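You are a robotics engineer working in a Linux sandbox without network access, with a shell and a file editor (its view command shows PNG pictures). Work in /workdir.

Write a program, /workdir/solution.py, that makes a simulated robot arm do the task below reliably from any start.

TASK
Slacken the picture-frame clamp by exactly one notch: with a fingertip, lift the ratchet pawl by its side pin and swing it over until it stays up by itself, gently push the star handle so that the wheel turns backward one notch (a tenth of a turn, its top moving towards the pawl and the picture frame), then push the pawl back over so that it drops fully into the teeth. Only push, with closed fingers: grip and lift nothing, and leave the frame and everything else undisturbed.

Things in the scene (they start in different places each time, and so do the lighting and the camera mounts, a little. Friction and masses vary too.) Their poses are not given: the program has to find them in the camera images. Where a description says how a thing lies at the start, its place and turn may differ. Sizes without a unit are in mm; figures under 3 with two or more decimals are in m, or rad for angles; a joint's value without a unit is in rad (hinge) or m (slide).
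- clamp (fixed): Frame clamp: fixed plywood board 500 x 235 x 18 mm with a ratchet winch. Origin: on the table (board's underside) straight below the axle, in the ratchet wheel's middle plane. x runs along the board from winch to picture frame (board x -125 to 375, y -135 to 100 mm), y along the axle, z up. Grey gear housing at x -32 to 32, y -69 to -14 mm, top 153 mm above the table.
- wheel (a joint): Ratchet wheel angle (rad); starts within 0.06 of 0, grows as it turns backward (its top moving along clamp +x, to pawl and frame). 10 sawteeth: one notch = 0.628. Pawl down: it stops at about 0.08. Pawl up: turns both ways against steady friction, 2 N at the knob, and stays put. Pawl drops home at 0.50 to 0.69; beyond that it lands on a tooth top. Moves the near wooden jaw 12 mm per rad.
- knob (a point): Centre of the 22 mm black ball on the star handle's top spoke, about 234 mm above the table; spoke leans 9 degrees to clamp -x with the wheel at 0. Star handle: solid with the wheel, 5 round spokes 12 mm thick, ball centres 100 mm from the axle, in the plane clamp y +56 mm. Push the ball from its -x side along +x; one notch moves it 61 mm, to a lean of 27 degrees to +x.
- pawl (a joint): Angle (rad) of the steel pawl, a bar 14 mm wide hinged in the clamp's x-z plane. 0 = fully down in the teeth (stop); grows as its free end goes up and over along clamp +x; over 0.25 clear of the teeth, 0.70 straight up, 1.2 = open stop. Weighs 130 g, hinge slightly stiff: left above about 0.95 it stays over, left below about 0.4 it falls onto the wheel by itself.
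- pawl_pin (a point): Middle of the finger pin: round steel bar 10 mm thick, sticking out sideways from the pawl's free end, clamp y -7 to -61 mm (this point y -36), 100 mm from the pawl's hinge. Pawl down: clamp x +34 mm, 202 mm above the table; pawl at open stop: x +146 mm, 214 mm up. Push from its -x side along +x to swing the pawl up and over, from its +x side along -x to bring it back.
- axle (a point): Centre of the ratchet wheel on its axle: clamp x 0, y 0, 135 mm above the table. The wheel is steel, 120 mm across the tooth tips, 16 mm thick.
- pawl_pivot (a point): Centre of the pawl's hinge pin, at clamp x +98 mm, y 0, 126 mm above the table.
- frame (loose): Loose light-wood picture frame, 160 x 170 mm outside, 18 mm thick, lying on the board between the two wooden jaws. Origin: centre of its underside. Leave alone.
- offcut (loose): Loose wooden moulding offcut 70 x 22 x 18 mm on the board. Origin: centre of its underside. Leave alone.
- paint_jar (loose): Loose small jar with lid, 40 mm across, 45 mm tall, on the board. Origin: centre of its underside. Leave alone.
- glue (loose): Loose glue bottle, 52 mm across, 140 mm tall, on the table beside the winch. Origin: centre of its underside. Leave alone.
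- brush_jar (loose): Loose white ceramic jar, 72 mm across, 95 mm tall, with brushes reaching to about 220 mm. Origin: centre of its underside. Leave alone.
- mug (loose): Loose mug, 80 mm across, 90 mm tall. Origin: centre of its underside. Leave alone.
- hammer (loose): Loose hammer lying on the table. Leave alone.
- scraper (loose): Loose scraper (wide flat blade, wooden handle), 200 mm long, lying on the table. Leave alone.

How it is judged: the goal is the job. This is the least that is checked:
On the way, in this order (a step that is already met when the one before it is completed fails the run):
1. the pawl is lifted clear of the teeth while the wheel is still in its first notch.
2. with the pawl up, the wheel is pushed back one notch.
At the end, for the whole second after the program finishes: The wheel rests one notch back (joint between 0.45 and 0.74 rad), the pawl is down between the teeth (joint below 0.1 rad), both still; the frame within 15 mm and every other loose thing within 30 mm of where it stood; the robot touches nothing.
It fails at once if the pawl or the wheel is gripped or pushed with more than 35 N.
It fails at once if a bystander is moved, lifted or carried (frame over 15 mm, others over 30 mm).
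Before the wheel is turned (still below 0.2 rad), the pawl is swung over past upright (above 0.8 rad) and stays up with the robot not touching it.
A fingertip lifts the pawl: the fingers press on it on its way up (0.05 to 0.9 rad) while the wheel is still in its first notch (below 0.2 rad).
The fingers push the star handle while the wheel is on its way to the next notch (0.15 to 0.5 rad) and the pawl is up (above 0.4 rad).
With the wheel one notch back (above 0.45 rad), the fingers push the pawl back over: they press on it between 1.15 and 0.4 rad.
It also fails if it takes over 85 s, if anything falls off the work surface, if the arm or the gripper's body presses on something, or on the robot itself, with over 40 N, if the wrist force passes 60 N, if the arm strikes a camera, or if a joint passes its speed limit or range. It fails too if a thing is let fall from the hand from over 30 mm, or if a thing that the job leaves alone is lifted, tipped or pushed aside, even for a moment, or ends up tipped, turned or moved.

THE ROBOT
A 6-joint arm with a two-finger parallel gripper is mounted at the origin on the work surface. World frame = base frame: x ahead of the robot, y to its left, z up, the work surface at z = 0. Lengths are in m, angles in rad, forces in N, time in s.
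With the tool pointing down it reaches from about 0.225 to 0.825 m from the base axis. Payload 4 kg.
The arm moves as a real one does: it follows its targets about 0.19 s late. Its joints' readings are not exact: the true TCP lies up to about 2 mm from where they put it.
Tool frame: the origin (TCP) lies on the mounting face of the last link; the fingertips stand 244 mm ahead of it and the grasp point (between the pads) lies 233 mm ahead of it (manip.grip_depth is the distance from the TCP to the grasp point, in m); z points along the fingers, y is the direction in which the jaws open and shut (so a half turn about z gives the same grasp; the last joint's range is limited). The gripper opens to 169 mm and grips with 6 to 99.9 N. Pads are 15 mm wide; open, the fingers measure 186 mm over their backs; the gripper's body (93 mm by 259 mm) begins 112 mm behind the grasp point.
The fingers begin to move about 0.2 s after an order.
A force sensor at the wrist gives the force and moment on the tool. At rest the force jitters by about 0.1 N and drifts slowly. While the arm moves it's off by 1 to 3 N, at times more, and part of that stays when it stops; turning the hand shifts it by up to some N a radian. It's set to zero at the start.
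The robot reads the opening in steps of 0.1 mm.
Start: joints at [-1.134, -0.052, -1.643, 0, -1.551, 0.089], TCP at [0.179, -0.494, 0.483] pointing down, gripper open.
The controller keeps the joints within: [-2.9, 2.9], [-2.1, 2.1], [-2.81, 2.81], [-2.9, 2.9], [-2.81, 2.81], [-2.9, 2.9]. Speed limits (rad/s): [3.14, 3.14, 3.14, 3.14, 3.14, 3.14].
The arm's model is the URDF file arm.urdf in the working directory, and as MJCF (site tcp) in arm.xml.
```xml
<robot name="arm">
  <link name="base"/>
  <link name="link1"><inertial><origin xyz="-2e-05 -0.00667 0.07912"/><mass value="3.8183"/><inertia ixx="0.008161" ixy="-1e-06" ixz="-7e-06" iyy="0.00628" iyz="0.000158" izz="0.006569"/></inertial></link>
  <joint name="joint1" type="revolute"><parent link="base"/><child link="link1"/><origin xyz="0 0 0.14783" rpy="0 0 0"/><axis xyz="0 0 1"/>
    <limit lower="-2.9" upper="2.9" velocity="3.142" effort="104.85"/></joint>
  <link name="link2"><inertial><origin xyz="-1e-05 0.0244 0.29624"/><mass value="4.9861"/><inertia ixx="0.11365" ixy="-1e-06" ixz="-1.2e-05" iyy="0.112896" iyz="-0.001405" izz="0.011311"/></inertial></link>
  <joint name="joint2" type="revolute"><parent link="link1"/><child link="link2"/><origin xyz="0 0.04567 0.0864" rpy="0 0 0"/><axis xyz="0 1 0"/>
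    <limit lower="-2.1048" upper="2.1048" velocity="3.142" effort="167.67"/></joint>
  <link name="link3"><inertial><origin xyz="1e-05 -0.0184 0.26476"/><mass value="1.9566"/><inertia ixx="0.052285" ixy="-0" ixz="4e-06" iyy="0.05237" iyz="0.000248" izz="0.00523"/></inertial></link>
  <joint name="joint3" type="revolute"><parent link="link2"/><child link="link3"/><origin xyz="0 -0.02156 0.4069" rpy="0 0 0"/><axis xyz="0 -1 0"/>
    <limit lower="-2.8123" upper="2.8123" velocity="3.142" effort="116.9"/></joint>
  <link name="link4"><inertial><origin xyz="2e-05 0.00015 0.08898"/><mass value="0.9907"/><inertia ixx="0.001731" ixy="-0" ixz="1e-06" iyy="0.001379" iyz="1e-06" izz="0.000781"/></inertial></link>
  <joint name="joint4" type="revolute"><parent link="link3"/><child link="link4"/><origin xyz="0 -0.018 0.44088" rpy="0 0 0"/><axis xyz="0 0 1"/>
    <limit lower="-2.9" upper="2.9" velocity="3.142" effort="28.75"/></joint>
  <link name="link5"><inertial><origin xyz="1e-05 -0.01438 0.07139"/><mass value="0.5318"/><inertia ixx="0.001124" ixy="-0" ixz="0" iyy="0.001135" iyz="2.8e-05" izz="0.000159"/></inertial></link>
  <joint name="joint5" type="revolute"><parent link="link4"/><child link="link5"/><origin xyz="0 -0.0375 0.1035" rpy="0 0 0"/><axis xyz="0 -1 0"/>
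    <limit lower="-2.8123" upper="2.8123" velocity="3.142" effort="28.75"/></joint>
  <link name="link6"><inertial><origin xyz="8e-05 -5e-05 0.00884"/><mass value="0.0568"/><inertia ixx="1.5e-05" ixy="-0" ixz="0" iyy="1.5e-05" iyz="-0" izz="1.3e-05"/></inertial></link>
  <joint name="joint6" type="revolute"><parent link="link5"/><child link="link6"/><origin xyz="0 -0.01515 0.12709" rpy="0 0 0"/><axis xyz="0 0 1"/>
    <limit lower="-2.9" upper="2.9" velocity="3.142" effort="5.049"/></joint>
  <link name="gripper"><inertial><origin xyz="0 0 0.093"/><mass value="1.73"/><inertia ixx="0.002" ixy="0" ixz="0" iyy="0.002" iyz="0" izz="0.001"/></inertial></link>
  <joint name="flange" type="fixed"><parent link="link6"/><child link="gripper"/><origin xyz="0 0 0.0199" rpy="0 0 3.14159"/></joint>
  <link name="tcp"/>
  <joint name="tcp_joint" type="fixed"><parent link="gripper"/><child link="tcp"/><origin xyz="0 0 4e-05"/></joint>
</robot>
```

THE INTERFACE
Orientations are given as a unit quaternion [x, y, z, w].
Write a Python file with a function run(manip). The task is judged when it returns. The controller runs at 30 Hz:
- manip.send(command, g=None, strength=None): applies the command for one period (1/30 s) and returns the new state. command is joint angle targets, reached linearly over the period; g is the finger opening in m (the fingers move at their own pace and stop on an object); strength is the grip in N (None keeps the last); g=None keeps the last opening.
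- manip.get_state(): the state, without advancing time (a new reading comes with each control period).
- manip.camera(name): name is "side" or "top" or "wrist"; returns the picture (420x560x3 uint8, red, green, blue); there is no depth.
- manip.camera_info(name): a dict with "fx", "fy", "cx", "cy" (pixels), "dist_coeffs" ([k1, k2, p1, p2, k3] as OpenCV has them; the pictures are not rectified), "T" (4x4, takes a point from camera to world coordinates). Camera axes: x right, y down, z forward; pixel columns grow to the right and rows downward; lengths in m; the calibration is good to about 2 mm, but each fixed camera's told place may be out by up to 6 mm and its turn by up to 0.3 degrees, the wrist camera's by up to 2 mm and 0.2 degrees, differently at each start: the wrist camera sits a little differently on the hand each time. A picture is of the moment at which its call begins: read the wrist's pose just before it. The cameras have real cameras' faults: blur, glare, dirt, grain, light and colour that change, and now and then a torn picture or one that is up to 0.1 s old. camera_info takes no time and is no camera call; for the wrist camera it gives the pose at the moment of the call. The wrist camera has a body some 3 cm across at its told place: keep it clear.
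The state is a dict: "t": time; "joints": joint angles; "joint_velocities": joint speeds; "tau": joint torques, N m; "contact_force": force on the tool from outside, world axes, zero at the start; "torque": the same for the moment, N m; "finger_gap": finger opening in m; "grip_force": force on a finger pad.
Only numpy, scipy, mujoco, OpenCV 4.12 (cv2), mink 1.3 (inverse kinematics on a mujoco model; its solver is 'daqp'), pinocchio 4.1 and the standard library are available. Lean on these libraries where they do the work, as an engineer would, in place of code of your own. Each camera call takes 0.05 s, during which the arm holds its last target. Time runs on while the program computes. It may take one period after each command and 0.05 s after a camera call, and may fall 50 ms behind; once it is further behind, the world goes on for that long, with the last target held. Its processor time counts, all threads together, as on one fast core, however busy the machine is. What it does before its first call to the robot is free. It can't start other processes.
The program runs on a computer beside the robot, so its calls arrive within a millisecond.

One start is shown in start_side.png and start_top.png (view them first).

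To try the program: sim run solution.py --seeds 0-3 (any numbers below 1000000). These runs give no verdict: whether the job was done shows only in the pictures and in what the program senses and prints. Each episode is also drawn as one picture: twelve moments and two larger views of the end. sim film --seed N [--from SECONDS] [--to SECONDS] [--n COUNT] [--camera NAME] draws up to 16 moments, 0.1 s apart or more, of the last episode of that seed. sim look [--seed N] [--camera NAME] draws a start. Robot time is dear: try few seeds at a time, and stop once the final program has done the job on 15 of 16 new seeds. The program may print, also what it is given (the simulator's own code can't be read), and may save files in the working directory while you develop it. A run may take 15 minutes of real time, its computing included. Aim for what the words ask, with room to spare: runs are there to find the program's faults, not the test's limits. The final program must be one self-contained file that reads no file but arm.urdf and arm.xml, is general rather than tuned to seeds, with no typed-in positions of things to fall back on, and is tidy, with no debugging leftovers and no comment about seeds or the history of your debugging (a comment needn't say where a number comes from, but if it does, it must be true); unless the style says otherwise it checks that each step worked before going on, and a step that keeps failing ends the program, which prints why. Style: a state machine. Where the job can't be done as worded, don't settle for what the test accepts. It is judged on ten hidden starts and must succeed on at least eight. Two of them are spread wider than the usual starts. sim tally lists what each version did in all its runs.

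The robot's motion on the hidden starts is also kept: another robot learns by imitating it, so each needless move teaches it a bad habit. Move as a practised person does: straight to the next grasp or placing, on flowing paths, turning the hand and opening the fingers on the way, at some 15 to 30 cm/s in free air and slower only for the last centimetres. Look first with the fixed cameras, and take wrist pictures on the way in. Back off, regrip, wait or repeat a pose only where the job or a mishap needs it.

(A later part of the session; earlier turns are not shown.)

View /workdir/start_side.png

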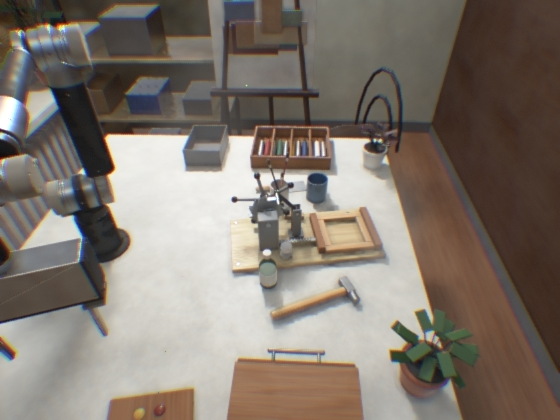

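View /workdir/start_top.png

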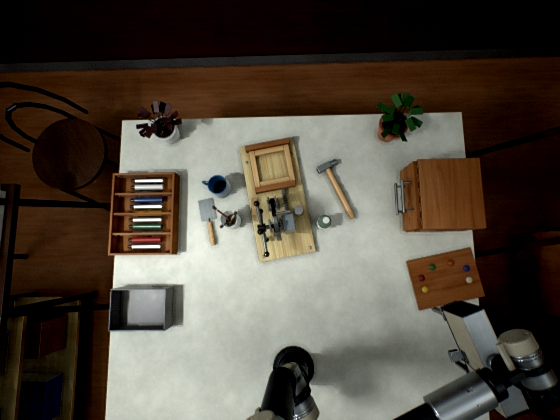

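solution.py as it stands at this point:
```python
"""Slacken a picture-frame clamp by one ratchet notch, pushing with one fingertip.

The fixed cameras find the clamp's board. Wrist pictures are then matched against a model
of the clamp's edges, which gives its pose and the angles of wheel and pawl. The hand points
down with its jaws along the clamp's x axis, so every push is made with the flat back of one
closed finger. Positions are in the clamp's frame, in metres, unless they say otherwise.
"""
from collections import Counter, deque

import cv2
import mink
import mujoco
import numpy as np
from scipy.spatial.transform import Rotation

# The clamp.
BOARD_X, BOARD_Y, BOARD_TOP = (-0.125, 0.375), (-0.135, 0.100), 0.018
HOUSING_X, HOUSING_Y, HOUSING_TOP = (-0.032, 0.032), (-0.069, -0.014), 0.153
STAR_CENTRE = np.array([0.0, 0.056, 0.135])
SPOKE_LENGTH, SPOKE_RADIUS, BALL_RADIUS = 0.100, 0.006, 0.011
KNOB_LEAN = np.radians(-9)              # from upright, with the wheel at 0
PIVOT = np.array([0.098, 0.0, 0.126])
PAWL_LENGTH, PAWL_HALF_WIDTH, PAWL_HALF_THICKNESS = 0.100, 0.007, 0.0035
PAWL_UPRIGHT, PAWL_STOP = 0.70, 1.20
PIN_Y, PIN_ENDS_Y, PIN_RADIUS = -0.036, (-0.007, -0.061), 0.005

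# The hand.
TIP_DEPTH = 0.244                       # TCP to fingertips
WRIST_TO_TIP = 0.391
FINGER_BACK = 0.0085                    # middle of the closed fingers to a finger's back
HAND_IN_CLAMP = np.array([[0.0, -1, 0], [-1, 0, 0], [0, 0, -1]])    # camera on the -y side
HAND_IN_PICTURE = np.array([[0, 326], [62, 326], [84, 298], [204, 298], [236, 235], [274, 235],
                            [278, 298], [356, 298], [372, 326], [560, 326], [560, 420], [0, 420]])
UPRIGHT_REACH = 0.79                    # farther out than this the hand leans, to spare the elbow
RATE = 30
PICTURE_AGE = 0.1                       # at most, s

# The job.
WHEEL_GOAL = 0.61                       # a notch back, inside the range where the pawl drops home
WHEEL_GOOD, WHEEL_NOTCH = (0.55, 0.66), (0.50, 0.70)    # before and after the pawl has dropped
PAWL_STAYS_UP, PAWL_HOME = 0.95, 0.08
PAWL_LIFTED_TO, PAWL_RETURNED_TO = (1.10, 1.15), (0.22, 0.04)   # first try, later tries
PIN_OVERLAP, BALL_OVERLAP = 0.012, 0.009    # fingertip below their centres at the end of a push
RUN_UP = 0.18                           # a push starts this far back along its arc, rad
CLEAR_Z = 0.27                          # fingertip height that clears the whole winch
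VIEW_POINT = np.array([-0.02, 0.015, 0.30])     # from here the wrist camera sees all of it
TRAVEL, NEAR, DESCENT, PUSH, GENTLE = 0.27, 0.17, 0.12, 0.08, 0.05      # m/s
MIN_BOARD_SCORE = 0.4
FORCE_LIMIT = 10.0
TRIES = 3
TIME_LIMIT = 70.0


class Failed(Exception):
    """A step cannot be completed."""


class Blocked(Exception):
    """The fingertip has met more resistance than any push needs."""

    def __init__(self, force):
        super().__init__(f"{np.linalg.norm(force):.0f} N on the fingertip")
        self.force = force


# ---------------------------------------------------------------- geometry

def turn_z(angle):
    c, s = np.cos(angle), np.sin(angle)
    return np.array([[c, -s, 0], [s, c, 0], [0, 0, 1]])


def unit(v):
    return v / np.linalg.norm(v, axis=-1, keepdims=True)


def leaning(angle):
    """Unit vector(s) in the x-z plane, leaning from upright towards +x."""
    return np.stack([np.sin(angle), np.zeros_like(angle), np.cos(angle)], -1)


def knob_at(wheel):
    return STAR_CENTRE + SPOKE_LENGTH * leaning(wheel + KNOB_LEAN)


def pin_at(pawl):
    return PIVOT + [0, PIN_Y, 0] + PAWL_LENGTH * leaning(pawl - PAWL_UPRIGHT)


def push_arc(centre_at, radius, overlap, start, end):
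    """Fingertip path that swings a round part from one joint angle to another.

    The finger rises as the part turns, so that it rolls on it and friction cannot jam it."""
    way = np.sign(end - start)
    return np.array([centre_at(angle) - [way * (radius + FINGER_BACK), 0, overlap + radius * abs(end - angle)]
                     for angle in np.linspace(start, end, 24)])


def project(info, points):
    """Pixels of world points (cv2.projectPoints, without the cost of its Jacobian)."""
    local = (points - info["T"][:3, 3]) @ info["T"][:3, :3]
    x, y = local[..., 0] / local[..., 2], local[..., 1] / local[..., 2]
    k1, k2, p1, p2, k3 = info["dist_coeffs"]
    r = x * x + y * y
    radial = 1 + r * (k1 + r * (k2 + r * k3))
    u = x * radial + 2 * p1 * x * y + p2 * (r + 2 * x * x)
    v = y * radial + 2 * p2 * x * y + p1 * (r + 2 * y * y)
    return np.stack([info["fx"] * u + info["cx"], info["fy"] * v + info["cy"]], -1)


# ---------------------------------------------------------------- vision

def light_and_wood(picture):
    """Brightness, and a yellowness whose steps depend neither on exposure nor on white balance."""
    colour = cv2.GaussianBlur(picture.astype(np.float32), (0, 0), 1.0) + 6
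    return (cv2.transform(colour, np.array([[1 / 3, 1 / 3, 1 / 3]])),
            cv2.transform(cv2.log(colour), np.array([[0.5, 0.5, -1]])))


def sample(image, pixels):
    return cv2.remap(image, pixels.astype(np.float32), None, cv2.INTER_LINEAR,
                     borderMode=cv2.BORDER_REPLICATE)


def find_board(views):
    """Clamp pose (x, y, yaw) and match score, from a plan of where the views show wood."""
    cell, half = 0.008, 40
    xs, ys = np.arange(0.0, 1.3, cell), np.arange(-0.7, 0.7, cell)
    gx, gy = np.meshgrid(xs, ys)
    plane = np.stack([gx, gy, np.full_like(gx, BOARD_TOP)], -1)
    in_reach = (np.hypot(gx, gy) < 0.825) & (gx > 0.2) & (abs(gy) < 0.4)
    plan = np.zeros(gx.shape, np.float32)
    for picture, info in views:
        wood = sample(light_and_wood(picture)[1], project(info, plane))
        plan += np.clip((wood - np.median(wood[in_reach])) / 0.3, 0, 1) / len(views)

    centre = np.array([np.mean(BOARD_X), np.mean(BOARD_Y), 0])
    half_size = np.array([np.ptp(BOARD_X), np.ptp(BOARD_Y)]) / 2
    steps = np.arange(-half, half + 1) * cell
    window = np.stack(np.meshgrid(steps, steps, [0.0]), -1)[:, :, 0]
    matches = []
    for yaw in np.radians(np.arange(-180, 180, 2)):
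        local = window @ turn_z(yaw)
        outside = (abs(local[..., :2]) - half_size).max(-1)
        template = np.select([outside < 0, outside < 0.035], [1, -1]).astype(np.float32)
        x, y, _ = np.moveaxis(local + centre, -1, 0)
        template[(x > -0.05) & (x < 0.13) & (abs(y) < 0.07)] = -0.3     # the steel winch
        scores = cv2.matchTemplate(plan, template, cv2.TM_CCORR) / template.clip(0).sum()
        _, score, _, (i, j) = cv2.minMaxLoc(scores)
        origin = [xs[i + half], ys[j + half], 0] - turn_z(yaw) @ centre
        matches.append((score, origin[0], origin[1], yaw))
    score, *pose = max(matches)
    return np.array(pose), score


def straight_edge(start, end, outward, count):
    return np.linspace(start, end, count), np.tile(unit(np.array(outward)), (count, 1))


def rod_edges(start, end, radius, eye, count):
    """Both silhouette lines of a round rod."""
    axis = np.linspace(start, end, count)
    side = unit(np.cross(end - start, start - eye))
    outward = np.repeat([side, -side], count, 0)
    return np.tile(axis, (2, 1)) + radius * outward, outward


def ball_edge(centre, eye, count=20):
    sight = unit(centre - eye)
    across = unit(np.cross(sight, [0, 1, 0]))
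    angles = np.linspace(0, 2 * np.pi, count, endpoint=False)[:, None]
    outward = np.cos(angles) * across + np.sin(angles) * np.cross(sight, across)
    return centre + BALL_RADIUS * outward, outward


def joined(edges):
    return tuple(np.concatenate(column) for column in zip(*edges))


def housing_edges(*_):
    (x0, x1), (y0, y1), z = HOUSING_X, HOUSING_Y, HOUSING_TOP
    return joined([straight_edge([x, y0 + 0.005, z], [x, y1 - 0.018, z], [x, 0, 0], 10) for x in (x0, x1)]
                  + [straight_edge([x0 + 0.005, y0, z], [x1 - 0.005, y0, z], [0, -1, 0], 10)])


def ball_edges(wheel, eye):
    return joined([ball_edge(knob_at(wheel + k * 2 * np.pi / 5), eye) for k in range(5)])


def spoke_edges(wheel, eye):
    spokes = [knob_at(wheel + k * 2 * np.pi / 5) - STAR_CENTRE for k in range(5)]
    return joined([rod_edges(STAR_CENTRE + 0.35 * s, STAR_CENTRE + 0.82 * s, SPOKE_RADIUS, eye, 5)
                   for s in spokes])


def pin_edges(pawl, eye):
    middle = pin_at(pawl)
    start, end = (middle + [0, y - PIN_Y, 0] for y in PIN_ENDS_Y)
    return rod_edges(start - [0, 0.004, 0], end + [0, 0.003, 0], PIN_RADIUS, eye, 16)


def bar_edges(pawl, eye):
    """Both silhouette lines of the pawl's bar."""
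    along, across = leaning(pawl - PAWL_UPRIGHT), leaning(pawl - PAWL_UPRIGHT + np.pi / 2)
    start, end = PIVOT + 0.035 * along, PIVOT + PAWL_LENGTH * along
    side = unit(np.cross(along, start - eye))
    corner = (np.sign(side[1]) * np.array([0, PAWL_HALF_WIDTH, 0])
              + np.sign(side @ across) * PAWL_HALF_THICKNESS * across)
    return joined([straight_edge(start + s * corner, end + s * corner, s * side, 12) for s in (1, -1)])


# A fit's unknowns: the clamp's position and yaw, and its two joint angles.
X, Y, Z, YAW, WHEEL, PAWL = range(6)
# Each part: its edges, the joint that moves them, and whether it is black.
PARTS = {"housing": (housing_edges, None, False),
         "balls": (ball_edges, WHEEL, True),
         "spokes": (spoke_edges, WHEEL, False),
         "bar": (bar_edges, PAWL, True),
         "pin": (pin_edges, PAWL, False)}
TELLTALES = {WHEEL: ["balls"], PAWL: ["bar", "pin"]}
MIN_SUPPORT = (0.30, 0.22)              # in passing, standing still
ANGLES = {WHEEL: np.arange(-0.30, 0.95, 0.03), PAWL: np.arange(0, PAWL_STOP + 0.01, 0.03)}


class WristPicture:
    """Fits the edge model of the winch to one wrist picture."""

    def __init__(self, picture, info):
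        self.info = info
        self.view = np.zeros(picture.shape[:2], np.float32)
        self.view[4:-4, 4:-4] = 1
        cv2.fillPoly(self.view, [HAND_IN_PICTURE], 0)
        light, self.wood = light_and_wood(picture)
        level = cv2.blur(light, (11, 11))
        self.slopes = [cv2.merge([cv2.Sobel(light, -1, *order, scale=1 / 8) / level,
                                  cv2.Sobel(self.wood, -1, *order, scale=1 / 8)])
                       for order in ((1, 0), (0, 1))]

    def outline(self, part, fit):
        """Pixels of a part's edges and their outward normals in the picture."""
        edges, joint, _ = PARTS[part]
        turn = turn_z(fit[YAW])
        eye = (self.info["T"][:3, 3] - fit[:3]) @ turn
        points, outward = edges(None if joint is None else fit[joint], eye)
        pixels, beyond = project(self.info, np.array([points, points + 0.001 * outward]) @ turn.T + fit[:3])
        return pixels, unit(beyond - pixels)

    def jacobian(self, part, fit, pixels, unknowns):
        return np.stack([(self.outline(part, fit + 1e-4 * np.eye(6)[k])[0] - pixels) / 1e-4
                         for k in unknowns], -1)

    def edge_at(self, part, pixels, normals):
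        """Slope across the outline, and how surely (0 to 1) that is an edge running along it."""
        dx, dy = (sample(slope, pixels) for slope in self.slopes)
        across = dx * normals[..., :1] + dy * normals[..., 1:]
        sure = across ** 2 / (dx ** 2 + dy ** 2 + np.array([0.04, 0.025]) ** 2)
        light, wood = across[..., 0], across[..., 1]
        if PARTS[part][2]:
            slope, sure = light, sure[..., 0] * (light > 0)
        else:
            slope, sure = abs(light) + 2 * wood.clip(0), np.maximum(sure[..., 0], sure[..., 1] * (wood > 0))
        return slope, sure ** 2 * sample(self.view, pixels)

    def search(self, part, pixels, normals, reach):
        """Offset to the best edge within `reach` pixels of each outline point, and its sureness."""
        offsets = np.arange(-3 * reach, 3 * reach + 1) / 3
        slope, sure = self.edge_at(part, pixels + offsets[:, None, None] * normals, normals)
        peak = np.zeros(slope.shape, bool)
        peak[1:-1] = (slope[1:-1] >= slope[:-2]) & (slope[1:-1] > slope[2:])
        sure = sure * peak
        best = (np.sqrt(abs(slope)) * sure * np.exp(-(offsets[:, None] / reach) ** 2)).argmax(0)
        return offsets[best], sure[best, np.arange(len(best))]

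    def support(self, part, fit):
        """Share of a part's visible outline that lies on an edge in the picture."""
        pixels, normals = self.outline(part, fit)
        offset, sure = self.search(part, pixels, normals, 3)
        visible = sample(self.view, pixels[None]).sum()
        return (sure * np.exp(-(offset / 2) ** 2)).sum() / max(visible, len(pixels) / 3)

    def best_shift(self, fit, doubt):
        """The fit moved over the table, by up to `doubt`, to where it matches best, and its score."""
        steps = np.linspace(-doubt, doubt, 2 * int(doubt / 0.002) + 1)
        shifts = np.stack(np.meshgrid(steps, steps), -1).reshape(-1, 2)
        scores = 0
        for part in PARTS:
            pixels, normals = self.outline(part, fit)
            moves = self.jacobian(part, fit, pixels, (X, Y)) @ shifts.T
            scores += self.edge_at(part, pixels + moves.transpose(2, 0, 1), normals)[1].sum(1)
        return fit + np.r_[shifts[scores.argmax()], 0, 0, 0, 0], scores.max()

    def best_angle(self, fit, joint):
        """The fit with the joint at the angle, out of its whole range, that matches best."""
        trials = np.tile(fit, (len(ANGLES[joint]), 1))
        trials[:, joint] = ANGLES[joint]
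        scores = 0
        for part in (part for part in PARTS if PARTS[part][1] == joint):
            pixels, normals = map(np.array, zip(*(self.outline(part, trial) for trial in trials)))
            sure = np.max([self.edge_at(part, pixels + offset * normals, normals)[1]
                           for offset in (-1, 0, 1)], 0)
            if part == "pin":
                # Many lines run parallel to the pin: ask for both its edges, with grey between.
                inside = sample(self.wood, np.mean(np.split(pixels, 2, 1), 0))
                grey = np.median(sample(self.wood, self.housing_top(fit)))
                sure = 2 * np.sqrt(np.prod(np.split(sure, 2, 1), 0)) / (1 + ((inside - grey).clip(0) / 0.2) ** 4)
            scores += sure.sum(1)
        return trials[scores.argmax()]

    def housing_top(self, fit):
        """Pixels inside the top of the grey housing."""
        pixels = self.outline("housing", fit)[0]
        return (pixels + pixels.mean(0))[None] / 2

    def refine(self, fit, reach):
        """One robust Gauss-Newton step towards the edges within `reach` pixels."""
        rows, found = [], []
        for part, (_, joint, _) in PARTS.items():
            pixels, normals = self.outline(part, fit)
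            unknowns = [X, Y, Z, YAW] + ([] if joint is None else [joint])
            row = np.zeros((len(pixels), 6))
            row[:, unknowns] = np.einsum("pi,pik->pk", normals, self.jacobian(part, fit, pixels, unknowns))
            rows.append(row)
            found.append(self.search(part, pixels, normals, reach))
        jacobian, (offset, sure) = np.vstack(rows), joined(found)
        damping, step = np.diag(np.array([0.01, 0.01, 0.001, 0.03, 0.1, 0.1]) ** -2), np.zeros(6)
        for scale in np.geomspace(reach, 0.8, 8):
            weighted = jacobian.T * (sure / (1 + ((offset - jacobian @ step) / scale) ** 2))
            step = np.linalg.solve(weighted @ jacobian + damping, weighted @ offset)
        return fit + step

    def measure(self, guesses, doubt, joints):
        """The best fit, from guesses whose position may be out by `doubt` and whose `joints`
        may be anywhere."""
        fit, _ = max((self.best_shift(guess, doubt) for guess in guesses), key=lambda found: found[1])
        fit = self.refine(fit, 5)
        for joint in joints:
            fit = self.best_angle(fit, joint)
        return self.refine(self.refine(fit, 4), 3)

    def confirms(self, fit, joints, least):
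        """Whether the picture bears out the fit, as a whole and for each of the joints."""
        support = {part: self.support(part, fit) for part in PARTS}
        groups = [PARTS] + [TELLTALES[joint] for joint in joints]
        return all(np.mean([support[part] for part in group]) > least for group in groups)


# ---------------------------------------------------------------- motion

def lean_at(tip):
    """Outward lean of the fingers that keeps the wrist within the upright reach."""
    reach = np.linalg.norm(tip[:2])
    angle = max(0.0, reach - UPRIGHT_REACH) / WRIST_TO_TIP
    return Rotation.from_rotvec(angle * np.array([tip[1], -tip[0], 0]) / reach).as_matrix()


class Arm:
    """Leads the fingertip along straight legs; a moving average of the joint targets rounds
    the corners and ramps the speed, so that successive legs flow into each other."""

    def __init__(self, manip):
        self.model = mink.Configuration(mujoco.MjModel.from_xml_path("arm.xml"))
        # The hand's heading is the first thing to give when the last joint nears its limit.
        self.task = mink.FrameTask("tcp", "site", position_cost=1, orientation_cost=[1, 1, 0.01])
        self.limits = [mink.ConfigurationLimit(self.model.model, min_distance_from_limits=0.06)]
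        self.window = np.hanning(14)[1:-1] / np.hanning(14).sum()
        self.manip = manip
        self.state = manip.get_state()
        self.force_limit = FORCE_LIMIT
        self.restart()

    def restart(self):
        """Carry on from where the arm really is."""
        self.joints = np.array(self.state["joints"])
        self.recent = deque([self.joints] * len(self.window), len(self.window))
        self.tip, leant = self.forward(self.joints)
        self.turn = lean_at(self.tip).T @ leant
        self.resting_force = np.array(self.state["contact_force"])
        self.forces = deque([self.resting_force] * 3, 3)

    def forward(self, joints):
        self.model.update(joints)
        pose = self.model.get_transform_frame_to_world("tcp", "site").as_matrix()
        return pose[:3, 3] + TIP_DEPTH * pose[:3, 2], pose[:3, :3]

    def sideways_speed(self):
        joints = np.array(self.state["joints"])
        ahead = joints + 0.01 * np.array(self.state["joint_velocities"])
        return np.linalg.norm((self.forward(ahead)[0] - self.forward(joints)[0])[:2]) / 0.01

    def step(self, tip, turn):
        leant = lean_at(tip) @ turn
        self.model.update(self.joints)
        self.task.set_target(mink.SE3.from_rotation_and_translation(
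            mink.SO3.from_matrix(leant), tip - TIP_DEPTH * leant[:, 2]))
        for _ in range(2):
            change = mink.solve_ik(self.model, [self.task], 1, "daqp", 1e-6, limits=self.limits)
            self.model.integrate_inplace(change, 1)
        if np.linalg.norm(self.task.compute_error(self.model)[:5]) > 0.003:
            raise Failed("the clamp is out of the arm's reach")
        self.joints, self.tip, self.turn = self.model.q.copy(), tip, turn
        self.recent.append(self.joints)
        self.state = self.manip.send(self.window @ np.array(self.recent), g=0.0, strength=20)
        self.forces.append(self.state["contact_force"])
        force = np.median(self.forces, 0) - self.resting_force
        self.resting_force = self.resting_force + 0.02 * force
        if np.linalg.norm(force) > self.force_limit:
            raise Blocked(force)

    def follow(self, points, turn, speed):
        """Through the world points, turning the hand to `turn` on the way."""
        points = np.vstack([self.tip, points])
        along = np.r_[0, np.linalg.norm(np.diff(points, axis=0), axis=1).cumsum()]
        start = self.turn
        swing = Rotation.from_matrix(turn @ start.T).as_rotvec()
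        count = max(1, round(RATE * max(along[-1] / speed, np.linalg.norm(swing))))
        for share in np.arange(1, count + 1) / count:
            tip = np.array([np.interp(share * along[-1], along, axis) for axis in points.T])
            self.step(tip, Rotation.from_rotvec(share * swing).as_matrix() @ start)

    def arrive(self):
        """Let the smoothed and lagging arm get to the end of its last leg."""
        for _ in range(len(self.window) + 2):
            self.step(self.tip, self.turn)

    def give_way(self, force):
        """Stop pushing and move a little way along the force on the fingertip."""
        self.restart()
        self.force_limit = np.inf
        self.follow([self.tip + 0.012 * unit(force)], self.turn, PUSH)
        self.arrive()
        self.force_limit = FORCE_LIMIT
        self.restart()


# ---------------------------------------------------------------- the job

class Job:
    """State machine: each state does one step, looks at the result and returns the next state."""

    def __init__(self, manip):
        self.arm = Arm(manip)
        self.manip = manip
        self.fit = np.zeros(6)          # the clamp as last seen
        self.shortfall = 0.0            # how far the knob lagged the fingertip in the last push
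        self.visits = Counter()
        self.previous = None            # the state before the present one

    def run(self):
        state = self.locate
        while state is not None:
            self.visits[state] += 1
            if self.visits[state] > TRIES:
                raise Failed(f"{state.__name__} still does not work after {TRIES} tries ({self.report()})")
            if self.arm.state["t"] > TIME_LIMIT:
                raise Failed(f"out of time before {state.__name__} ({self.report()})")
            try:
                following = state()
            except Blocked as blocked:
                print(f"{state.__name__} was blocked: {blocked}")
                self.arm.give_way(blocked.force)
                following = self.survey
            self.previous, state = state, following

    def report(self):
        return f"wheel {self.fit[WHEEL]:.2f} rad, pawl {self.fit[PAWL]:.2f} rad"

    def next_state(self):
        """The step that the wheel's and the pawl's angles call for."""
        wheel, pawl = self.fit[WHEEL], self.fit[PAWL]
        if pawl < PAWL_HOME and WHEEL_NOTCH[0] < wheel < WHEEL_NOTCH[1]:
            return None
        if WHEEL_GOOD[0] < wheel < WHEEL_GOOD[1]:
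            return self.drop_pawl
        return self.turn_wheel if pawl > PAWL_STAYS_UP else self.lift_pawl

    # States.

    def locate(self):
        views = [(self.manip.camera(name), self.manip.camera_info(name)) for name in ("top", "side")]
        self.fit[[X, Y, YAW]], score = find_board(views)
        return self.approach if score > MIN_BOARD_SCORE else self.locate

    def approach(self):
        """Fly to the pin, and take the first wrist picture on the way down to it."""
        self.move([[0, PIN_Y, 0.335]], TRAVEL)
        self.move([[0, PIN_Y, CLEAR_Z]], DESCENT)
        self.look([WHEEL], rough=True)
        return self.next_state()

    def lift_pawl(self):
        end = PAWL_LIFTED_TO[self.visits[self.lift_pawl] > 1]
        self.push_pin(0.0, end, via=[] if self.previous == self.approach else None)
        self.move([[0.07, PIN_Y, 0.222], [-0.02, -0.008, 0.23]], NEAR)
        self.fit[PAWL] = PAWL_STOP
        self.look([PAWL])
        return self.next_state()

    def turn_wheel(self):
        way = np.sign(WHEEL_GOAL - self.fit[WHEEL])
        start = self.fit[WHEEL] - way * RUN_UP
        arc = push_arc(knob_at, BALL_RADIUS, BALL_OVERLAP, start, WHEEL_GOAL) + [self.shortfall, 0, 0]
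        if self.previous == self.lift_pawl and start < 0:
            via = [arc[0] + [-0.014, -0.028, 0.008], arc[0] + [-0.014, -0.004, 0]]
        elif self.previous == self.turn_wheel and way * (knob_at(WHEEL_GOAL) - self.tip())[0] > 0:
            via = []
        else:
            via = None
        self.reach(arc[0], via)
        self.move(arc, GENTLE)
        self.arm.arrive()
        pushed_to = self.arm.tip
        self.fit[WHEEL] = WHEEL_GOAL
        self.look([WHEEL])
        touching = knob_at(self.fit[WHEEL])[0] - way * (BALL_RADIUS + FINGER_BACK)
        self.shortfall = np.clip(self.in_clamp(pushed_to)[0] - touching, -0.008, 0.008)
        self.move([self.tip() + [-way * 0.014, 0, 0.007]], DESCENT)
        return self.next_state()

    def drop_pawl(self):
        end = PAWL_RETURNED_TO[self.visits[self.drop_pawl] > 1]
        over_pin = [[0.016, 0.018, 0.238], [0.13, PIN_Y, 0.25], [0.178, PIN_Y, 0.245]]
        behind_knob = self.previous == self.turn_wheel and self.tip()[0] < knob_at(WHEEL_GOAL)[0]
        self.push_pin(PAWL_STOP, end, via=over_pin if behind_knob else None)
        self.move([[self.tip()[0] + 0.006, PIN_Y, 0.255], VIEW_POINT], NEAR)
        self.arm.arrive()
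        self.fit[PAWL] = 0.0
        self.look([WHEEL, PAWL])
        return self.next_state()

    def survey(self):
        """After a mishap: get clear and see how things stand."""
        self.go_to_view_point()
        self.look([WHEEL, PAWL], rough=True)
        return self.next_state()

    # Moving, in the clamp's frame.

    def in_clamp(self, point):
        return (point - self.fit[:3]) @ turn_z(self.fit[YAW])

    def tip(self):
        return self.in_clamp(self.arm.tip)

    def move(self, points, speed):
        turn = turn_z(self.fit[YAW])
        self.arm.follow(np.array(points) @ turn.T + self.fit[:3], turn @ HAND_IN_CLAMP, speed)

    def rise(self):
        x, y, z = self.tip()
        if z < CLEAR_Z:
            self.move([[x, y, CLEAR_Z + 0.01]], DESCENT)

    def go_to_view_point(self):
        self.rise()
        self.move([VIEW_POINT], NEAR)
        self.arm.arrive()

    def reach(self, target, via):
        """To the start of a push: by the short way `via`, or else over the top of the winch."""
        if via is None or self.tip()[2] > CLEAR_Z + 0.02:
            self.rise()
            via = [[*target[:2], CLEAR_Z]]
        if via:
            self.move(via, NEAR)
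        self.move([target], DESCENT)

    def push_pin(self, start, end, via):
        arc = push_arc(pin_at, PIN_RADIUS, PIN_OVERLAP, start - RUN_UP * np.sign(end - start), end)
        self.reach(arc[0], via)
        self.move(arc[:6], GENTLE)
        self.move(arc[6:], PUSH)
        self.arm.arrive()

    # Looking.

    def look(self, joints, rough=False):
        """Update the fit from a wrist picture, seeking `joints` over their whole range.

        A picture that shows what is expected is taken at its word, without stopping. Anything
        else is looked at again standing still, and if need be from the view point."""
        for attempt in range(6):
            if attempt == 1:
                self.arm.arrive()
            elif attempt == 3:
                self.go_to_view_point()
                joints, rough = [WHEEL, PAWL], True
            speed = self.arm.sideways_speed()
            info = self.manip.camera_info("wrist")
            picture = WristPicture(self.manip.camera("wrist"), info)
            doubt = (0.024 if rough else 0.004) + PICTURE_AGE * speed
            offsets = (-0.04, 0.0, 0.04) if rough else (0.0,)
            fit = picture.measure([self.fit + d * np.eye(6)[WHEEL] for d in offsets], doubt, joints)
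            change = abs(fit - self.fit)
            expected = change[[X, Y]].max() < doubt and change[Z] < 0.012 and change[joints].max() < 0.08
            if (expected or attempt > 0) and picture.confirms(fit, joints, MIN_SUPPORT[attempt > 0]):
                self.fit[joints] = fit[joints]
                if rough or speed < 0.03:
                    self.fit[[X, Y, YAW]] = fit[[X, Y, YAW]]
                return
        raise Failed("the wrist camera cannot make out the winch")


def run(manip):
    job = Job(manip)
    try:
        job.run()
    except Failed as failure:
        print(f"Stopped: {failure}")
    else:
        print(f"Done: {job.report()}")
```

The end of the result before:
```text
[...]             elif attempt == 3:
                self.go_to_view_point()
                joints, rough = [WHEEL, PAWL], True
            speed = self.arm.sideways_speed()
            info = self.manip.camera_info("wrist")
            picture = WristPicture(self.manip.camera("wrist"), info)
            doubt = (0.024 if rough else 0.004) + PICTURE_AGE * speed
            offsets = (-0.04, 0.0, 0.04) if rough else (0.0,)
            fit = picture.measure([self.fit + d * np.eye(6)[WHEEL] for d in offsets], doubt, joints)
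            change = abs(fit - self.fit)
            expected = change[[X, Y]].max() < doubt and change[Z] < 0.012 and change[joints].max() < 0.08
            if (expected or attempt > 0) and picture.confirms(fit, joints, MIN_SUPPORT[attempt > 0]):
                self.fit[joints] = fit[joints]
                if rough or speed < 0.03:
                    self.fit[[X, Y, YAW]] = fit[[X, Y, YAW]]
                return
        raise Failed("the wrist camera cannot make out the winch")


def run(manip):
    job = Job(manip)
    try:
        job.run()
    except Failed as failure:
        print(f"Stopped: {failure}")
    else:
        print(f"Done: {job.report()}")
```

```bash
cd /workdir; python3 - <<'E'
s=open('solution.py').read()
def rep(a,b):
    global s
    assert s.count(a)==1,a
    s=s.replace(a,b)
rep('''CLEAR_Z = 0.27                          # fingertip height that clears the whole winch
VIEW_POINT = np.array([-0.02, 0.015, 0.30])     # from here the wrist camera sees all of it
''','')
rep('''TIME_LIMIT = 70.0
''','''TIME_LIMIT = 70.0

# The fingertip's ways round the winch.
CLEAR_Z = 0.27                          # this height clears all of it
VIEW_POINT = [-0.02, 0.015, 0.30]       # from here the wrist camera sees all of it
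ABOVE_HOUSING = [0.0, PIN_Y, 0.335]
BACK_FROM_PIN = [[0.07, PIN_Y, 0.222], [-0.02, -0.008, 0.23]]
ROUND_KNOB = [[-0.014, -0.028, 0.008], [-0.014, -0.004, 0.0]]       # from the start of its push
OVER_OPEN_PAWL = [[0.016, 0.018, 0.238], [0.13, PIN_Y, 0.25], [0.178, PIN_Y, 0.245]]
''')
rep('''        self.move([[0, PIN_Y, 0.335]], TRAVEL)
        self.move([[0, PIN_Y, CLEAR_Z]], DESCENT)
''','''        self.move([ABOVE_HOUSING], TRAVEL)
        self.move([[*ABOVE_HOUSING[:2], CLEAR_Z]], DESCENT)
''')
rep("self.move([[0.07, PIN_Y, 0.222], [-0.02, -0.008, 0.23]], NEAR)","self.move(BACK_FROM_PIN, NEAR)")
rep("via = [arc[0] + [-0.014, -0.028, 0.008], arc[0] + [-0.014, -0.004, 0]]","via = list(arc[0] + ROUND_KNOB)")
rep("        over_pin = [[0.016, 0.018, 0.238], [0.13, PIN_Y, 0.25], [0.178, PIN_Y, 0.245]]\n","")
rep("via=over_pin if","via=OVER_OPEN_PAWL if")
rep('''    def locate(self):
''','''    def locate(self):
        """Find the clamp's board with the fixed cameras."""
''')
rep('''    def lift_pawl(self):
''','''    def lift_pawl(self):
        """Swing the pawl over, and see on the way to the knob that it stays up by itself."""
''')
rep('''    def turn_wheel(self):
''','''    def turn_wheel(self):
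        """Push the knob to the next notch, from its far side if the wheel has gone past it."""
''')
rep('''    def drop_pawl(self):
''','''    def drop_pawl(self):
        """Push the pawl back over, withdraw, and see that it is down in the right notch."""
''')
rep('''        """Brightness''' if False else '''    """Brightness, and a yellowness whose steps depend neither on exposure nor on white balance."""''','''    """Brightness, and a yellowness whose steps hardly depend on exposure or white balance."""''')
rep('''                sure = 2 * np.sqrt(np.prod(np.split(sure, 2, 1), 0)) / (1 + ((inside - grey).clip(0) / 0.2) ** 4)
''','''                both = np.sqrt(np.prod(np.split(sure, 2, 1), 0))
                sure = 2 * both / (1 + ((inside - grey).clip(0) / 0.2) ** 4)
''')
open('solution.py','w').write(s)
E
sim run solution.py --seeds 100-107
```

```text
seed 100: ran (16.8 s, 0.13 s of it while the program computed)
  peaks (forces smoothed over 0.04 s; joint_speed as a share of its limit): {'wrist_N': 3.43, 'joint_speed': 0.25}
  printed:
    Done: wheel 0.61 rad, pawl 0.00 rad
seed 101: ran (16.34 s, 0.14 s of it while the program computed)
  peaks (forces smoothed over 0.04 s; joint_speed as a share of its limit): {'wrist_N': 3.1, 'joint_speed': 0.3}
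  printed:
    Done: wheel 0.60 rad, pawl -0.01 rad
seed 102: ran (16.5 s, 0.13 s of it while the program computed)
  peaks (forces smoothed over 0.04 s; joint_speed as a share of its limit): {'wrist_N': 4.2, 'joint_speed': 0.22}
  printed:
    Done: wheel 0.61 rad, pawl 0.03 rad
seed 103: ran (16.66 s, 0.12 s of it while the program computed)
  peaks (forces smoothed over 0.04 s; joint_speed as a share of its limit): {'wrist_N': 3.63, 'joint_speed': 0.21}
  printed:
    Done: wheel 0.60 rad, pawl 0.00 rad
seed 104: ran (16.79 s, 0.12 s of it while the program computed)
  peaks (forces smoothed over 0.04 s; joint_speed as a share of its limit): {'wrist_N': 3.96, 'joint_speed': 0.28}
  printed:
    Done: wheel 0.61 rad, pawl 0.03 rad
seed 105: ran (16.7 s, 0.13 s of it while the program computed)
  peaks (forces smoothed over 0.04 s; joint_speed as a share of its limit): {'wrist_N': 3.4, 'joint_speed': 0.31}
  printed:
    Done: wheel 0.59 rad, pawl 0.02 rad
seed 106: ran (16.66 s, 0.12 s of it while the program computed)
  peaks (forces smoothed over 0.04 s; joint_speed as a share of its limit): {'wrist_N': 4.05, 'joint_speed': 0.28}
  printed:
    Done: wheel 0.61 rad, pawl 0.04 rad
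seed 107: ran (16.46 s, 0.12 s of it while the program computed)
  peaks (forces smoothed over 0.04 s; joint_speed as a share of its limit): {'wrist_N': 3.55, 'joint_speed': 0.25}
  printed:
    Done: wheel 0.60 rad, pawl -0.01 rad
seed 100 drawn, picture: /workdir/pics/film_35_100.png
seed 101 drawn, picture: /workdir/pics/film_35_101.png
seed 102 drawn, picture: /workdir/pics/film_35_102.png
seed 103 drawn, picture: /workdir/pics/film_35_103.png
seed 104 drawn, picture: /workdir/pics/film_35_104.png
seed 105 drawn, picture: /workdir/pics/film_35_105.png
seed 106 drawn, picture: /workdir/pics/film_35_106.png
seed 107 drawn, picture: /workdir/pics/film_35_107.png
8 run
```

View /workdir/pics/film_35_106.png

```bash
cd /workdir; sim film --seed 106 --from 3 --to 16.5 --n 16 --camera wrist
```

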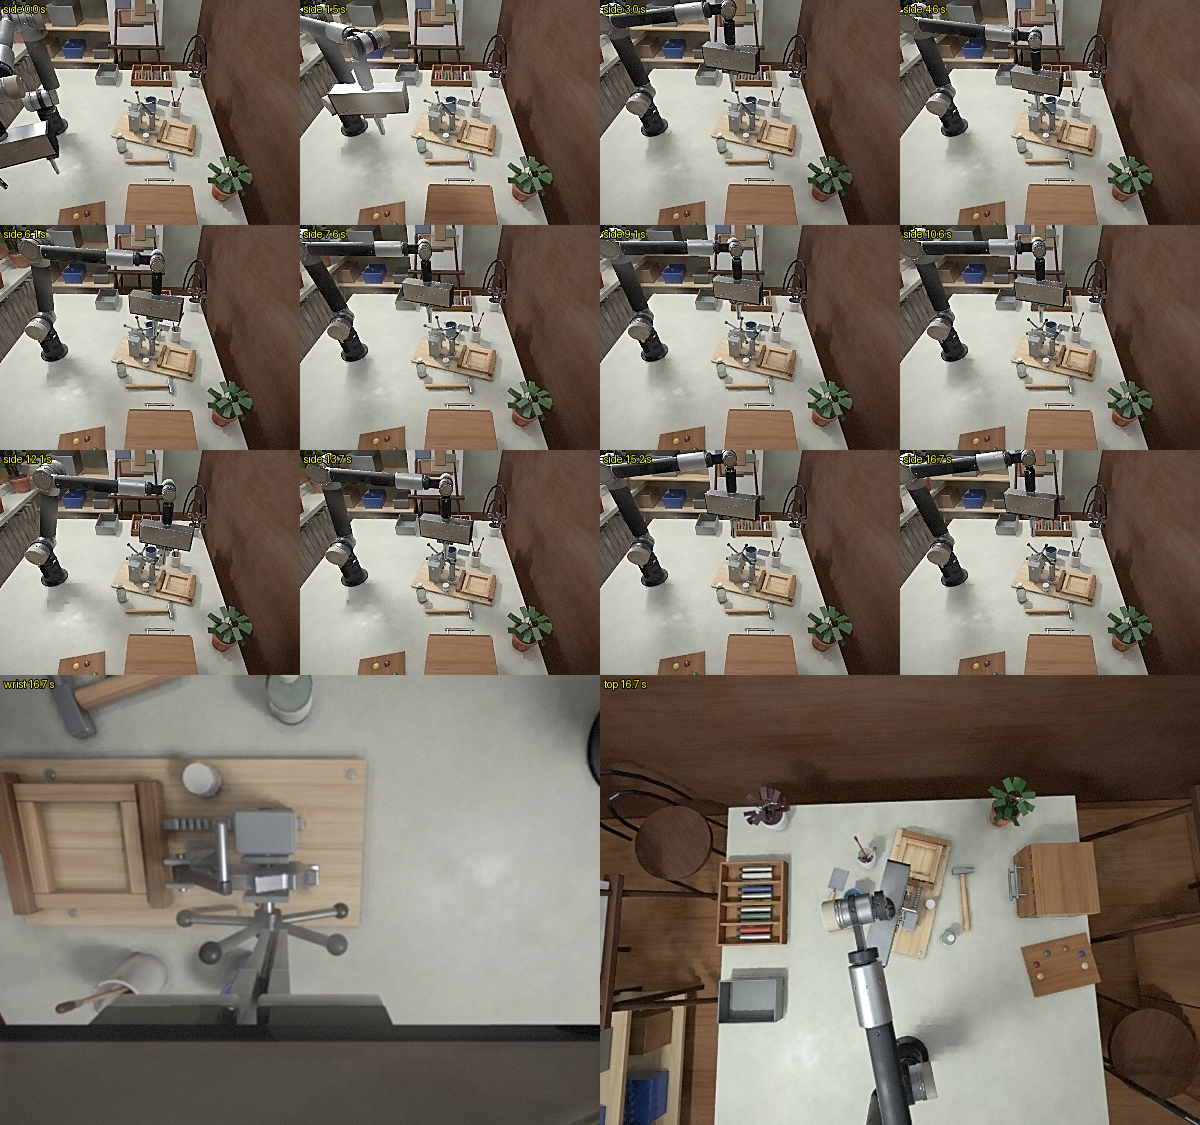

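```text
picture: /workdir/pics/part_0_106.png
```

View /workdir/pics/part_0_106.png

```bash
cd /workdir; cat > /tmp/e.py <<'E'
import cv2,glob,numpy as np,sys
o=[cv2.resize(cv2.imread(f)[780:990,130:370],None,fx=2,fy=2,interpolation=cv2.INTER_CUBIC) for f in sorted(glob.glob(sys.argv[1]))]
cv2.imwrite('/tmp/a.png',np.vstack([np.hstack(o[i:i+4]) for i in range(0,len(o),4)]))
E
python3 /tmp/e.py 'pics/film_35_*'
```

View /tmp/a.png

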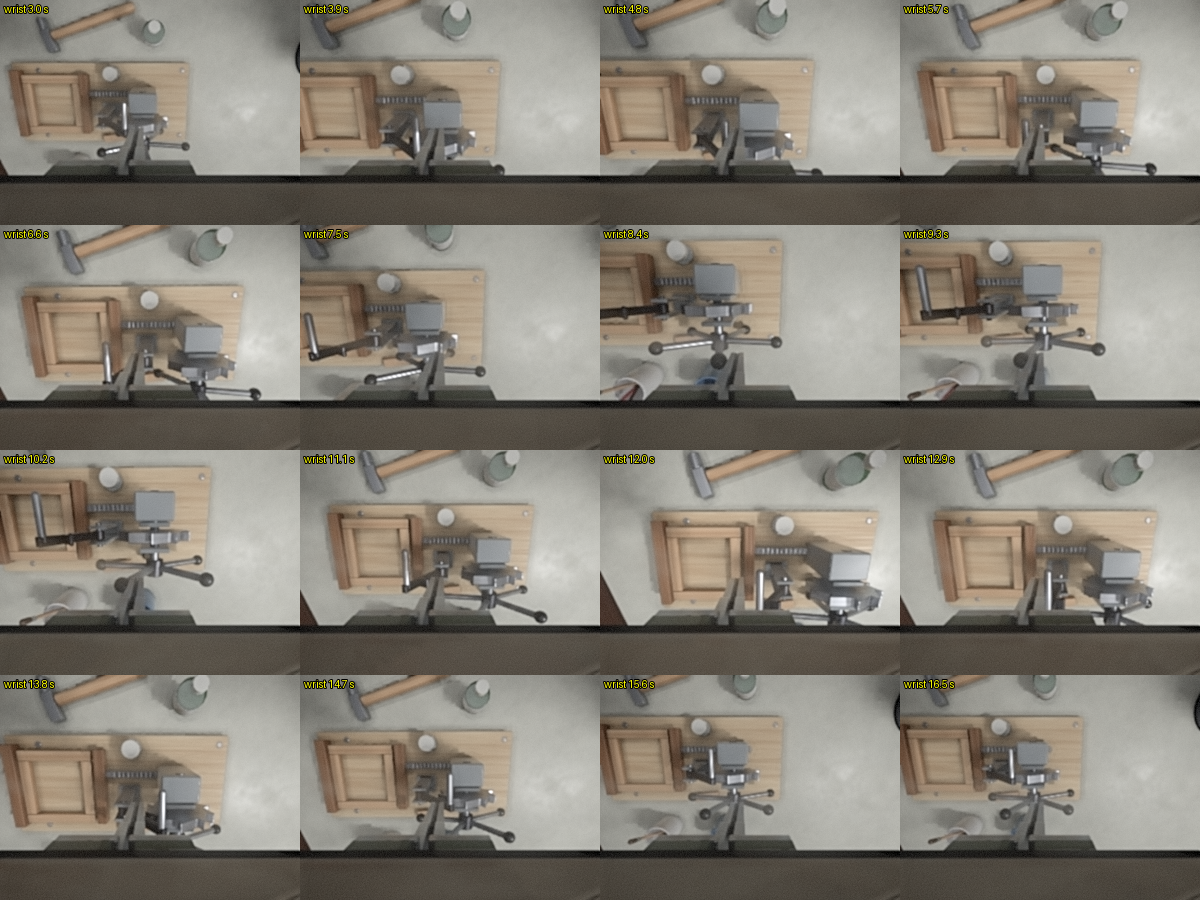

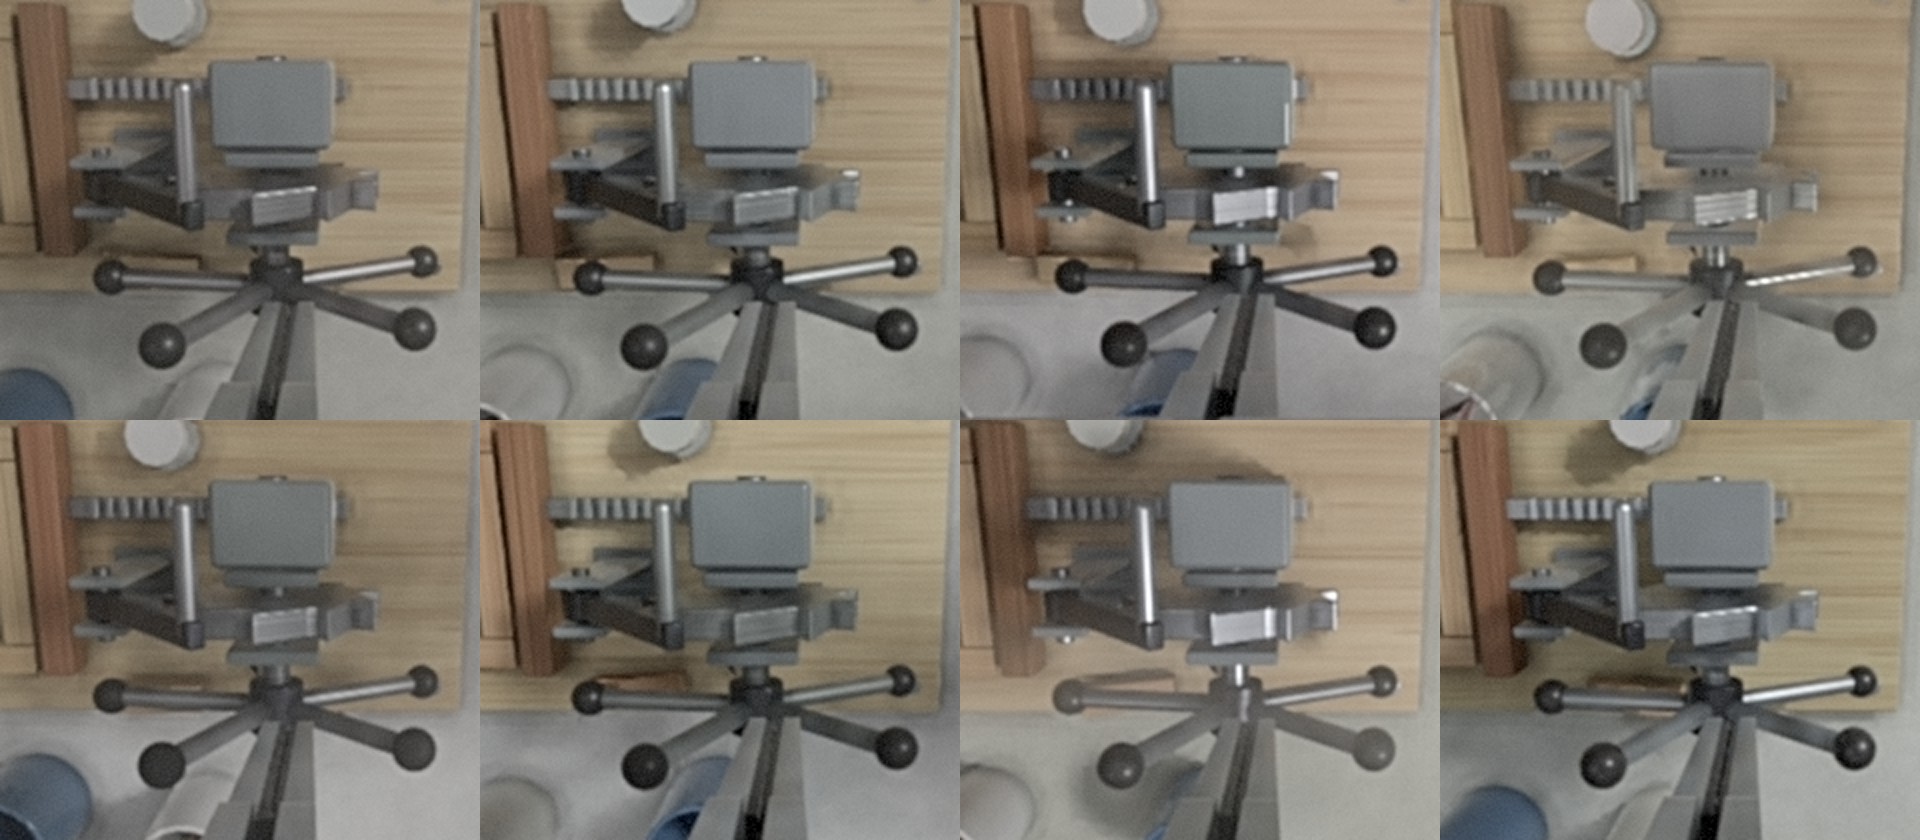

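```bash
cd /workdir; sim run solution.py --seeds 108-115 | tee /tmp/out | grep -v drawn; python3 /tmp/e.py "$(grep -o 'pics/film_[0-9]*_' /tmp/out | head -1)*"; sim tally
```

View /tmp/a.png

```text
seed 108: ran (16.46 s, 0.19 s of it while the program computed)
  peaks (forces smoothed over 0.04 s; joint_speed as a share of its limit): {'wrist_N': 3.6, 'joint_speed': 0.29}
  printed:
    Done: wheel 0.61 rad, pawl 0.04 rad
seed 109: ran (16.61 s, 0.14 s of it while the program computed)
  peaks (forces smoothed over 0.04 s; joint_speed as a share of its limit): {'wrist_N': 3.37, 'joint_speed': 0.3}
  printed:
    Done: wheel 0.59 rad, pawl 0.03 rad
seed 110: ran (16.9 s, 0.13 s of it while the program computed)
  peaks (forces smoothed over 0.04 s; joint_speed as a share of its limit): {'wrist_N': 4.98, 'joint_speed': 0.2}
  printed:
    Done: wheel 0.62 rad, pawl 0.04 rad
seed 111: ran (16.53 s, 0.13 s of it while the program computed)
  peaks (forces smoothed over 0.04 s; joint_speed as a share of its limit): {'wrist_N': 3.28, 'joint_speed': 0.28}
  printed:
    Done: wheel 0.60 rad, pawl 0.02 rad
seed 112: ran (16.71 s, 0.14 s of it while the program computed)
  peaks (forces smoothed over 0.04 s; joint_speed as a share of its limit): {'wrist_N': 3.27, 'joint_speed': 0.31}
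  printed:
    Done: wheel 0.59 rad, pawl 0.01 rad
seed 113: ran (16.24 s, 0.14 s of it while the program computed)
  peaks (forces smoothed over 0.04 s; joint_speed as a share of its limit): {'wrist_N': 3.27, 'joint_speed': 0.27}
  printed:
    Done: wheel 0.60 rad, pawl 0.02 rad
seed 114: ran (16.9 s, 0.13 s of it while the program computed)
  peaks (forces smoothed over 0.04 s; joint_speed as a share of its limit): {'wrist_N': 3.91, 'joint_speed': 0.2}
  printed:
    Done: wheel 0.61 rad, pawl 0.00 rad
seed 115: ran (16.54 s, 0.14 s of it while the program computed)
  peaks (forces smoothed over 0.04 s; joint_speed as a share of its limit): {'wrist_N': 4.52, 'joint_speed': 0.21}
  printed:
    Done: wheel 0.61 rad, pawl 0.01 rad
8 run
version 1, probe0.py: 16 runs, on seeds 0-15; peak wrist force 0 N, highest fall 0 mm, largest shift of a thing to be left alone 0 mm
version 2, probe1.py: 3 runs, on seeds 0-2; peak wrist force 2 N, highest fall 0 mm, largest shift of a thing to be left alone 0 mm
version 3, probe2.py: 2 runs, on seeds 0-1; peak wrist force 8 N, highest fall 0 mm, largest shift of a thing to be left alone 0 mm
version 4, dev.py: 4 runs, on seeds 2-5; peak wrist force 4 N, highest fall 0 mm, largest shift of a thing to be left alone 0 mm
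version 5, f1.py: 1 runs, on seeds 7; peak wrist force 5 N, highest fall 0 mm, largest shift of a thing to be left alone 0 mm
version 6, f2.py: 1 runs, on seeds 8; peak wrist force 26 N, highest fall 0 mm, largest shift of a thing to be left alone 0 mm
version 7, solution.py as it stands: 16 runs, on seeds 100-115; peak wrist force 5 N, highest fall 0 mm, largest shift of a thing to be left alone 0 mm
```

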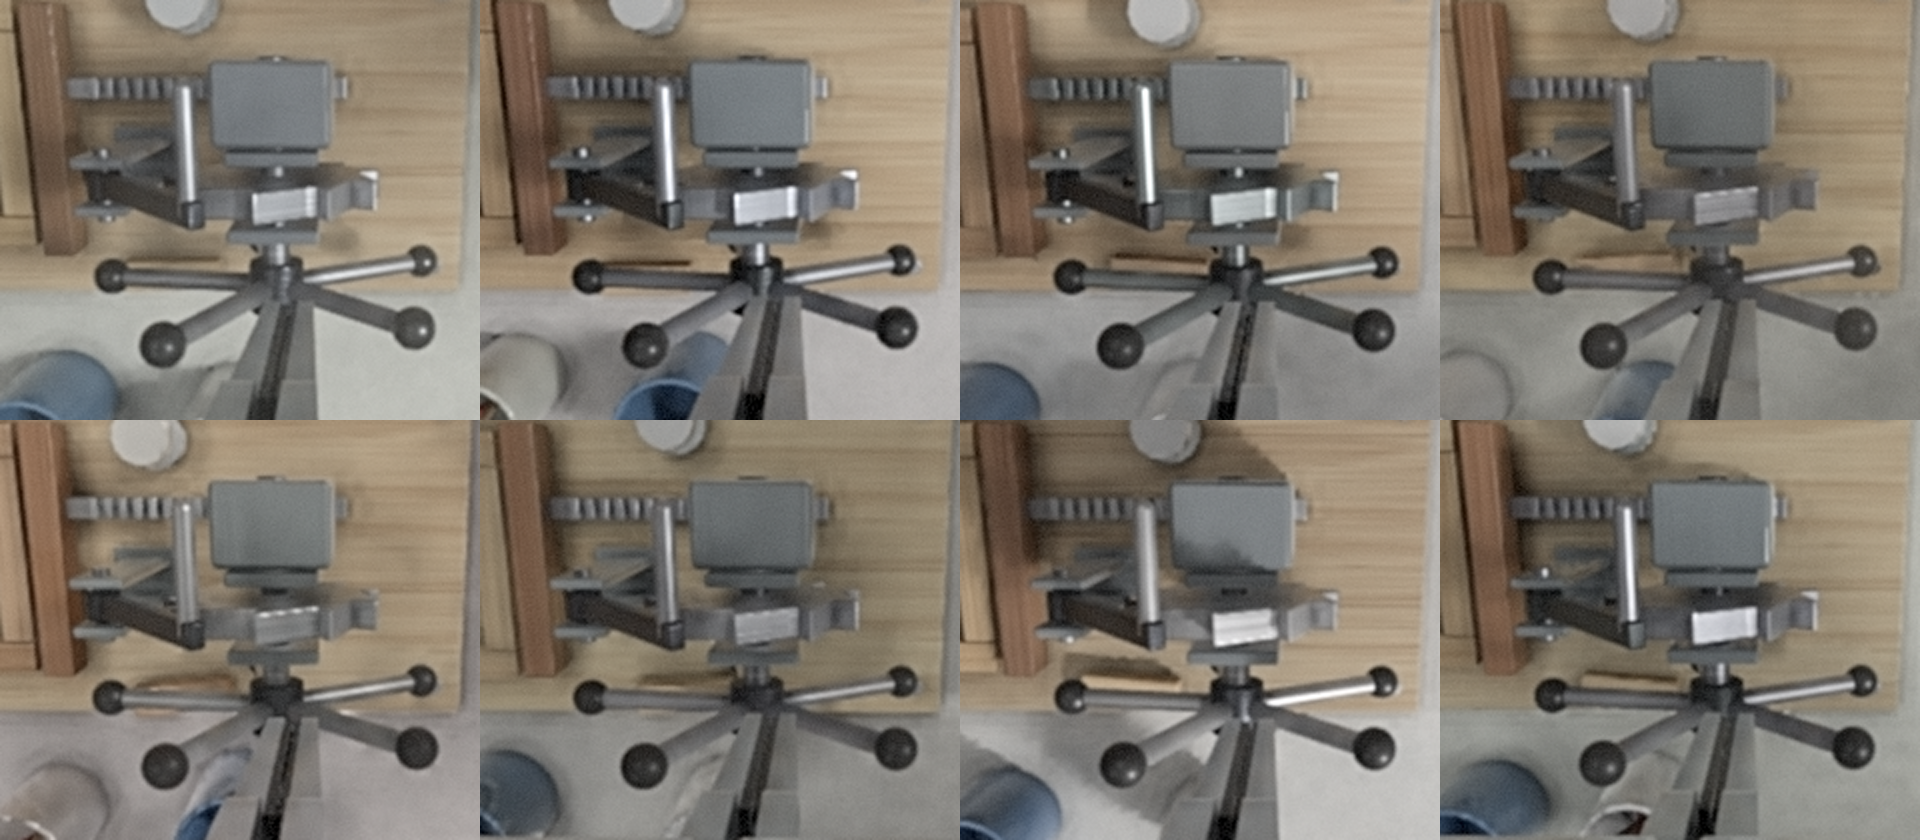

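```bash
cd /workdir; rm -rf probe*.py coarse.py dev.py dev_tail.py fault.py f1.py f2.py data __pycache__; ls; sim tally solution.py | tail -1
```

```text
arm.urdf
arm.xml
pics
solution.py
start_side.png
start_top.png
version 7, solution.py as it stands: 16 runs, on seeds 100-115; peak wrist force 5 N, highest fall 0 mm, largest shift of a thing to be left alone 0 mm
```

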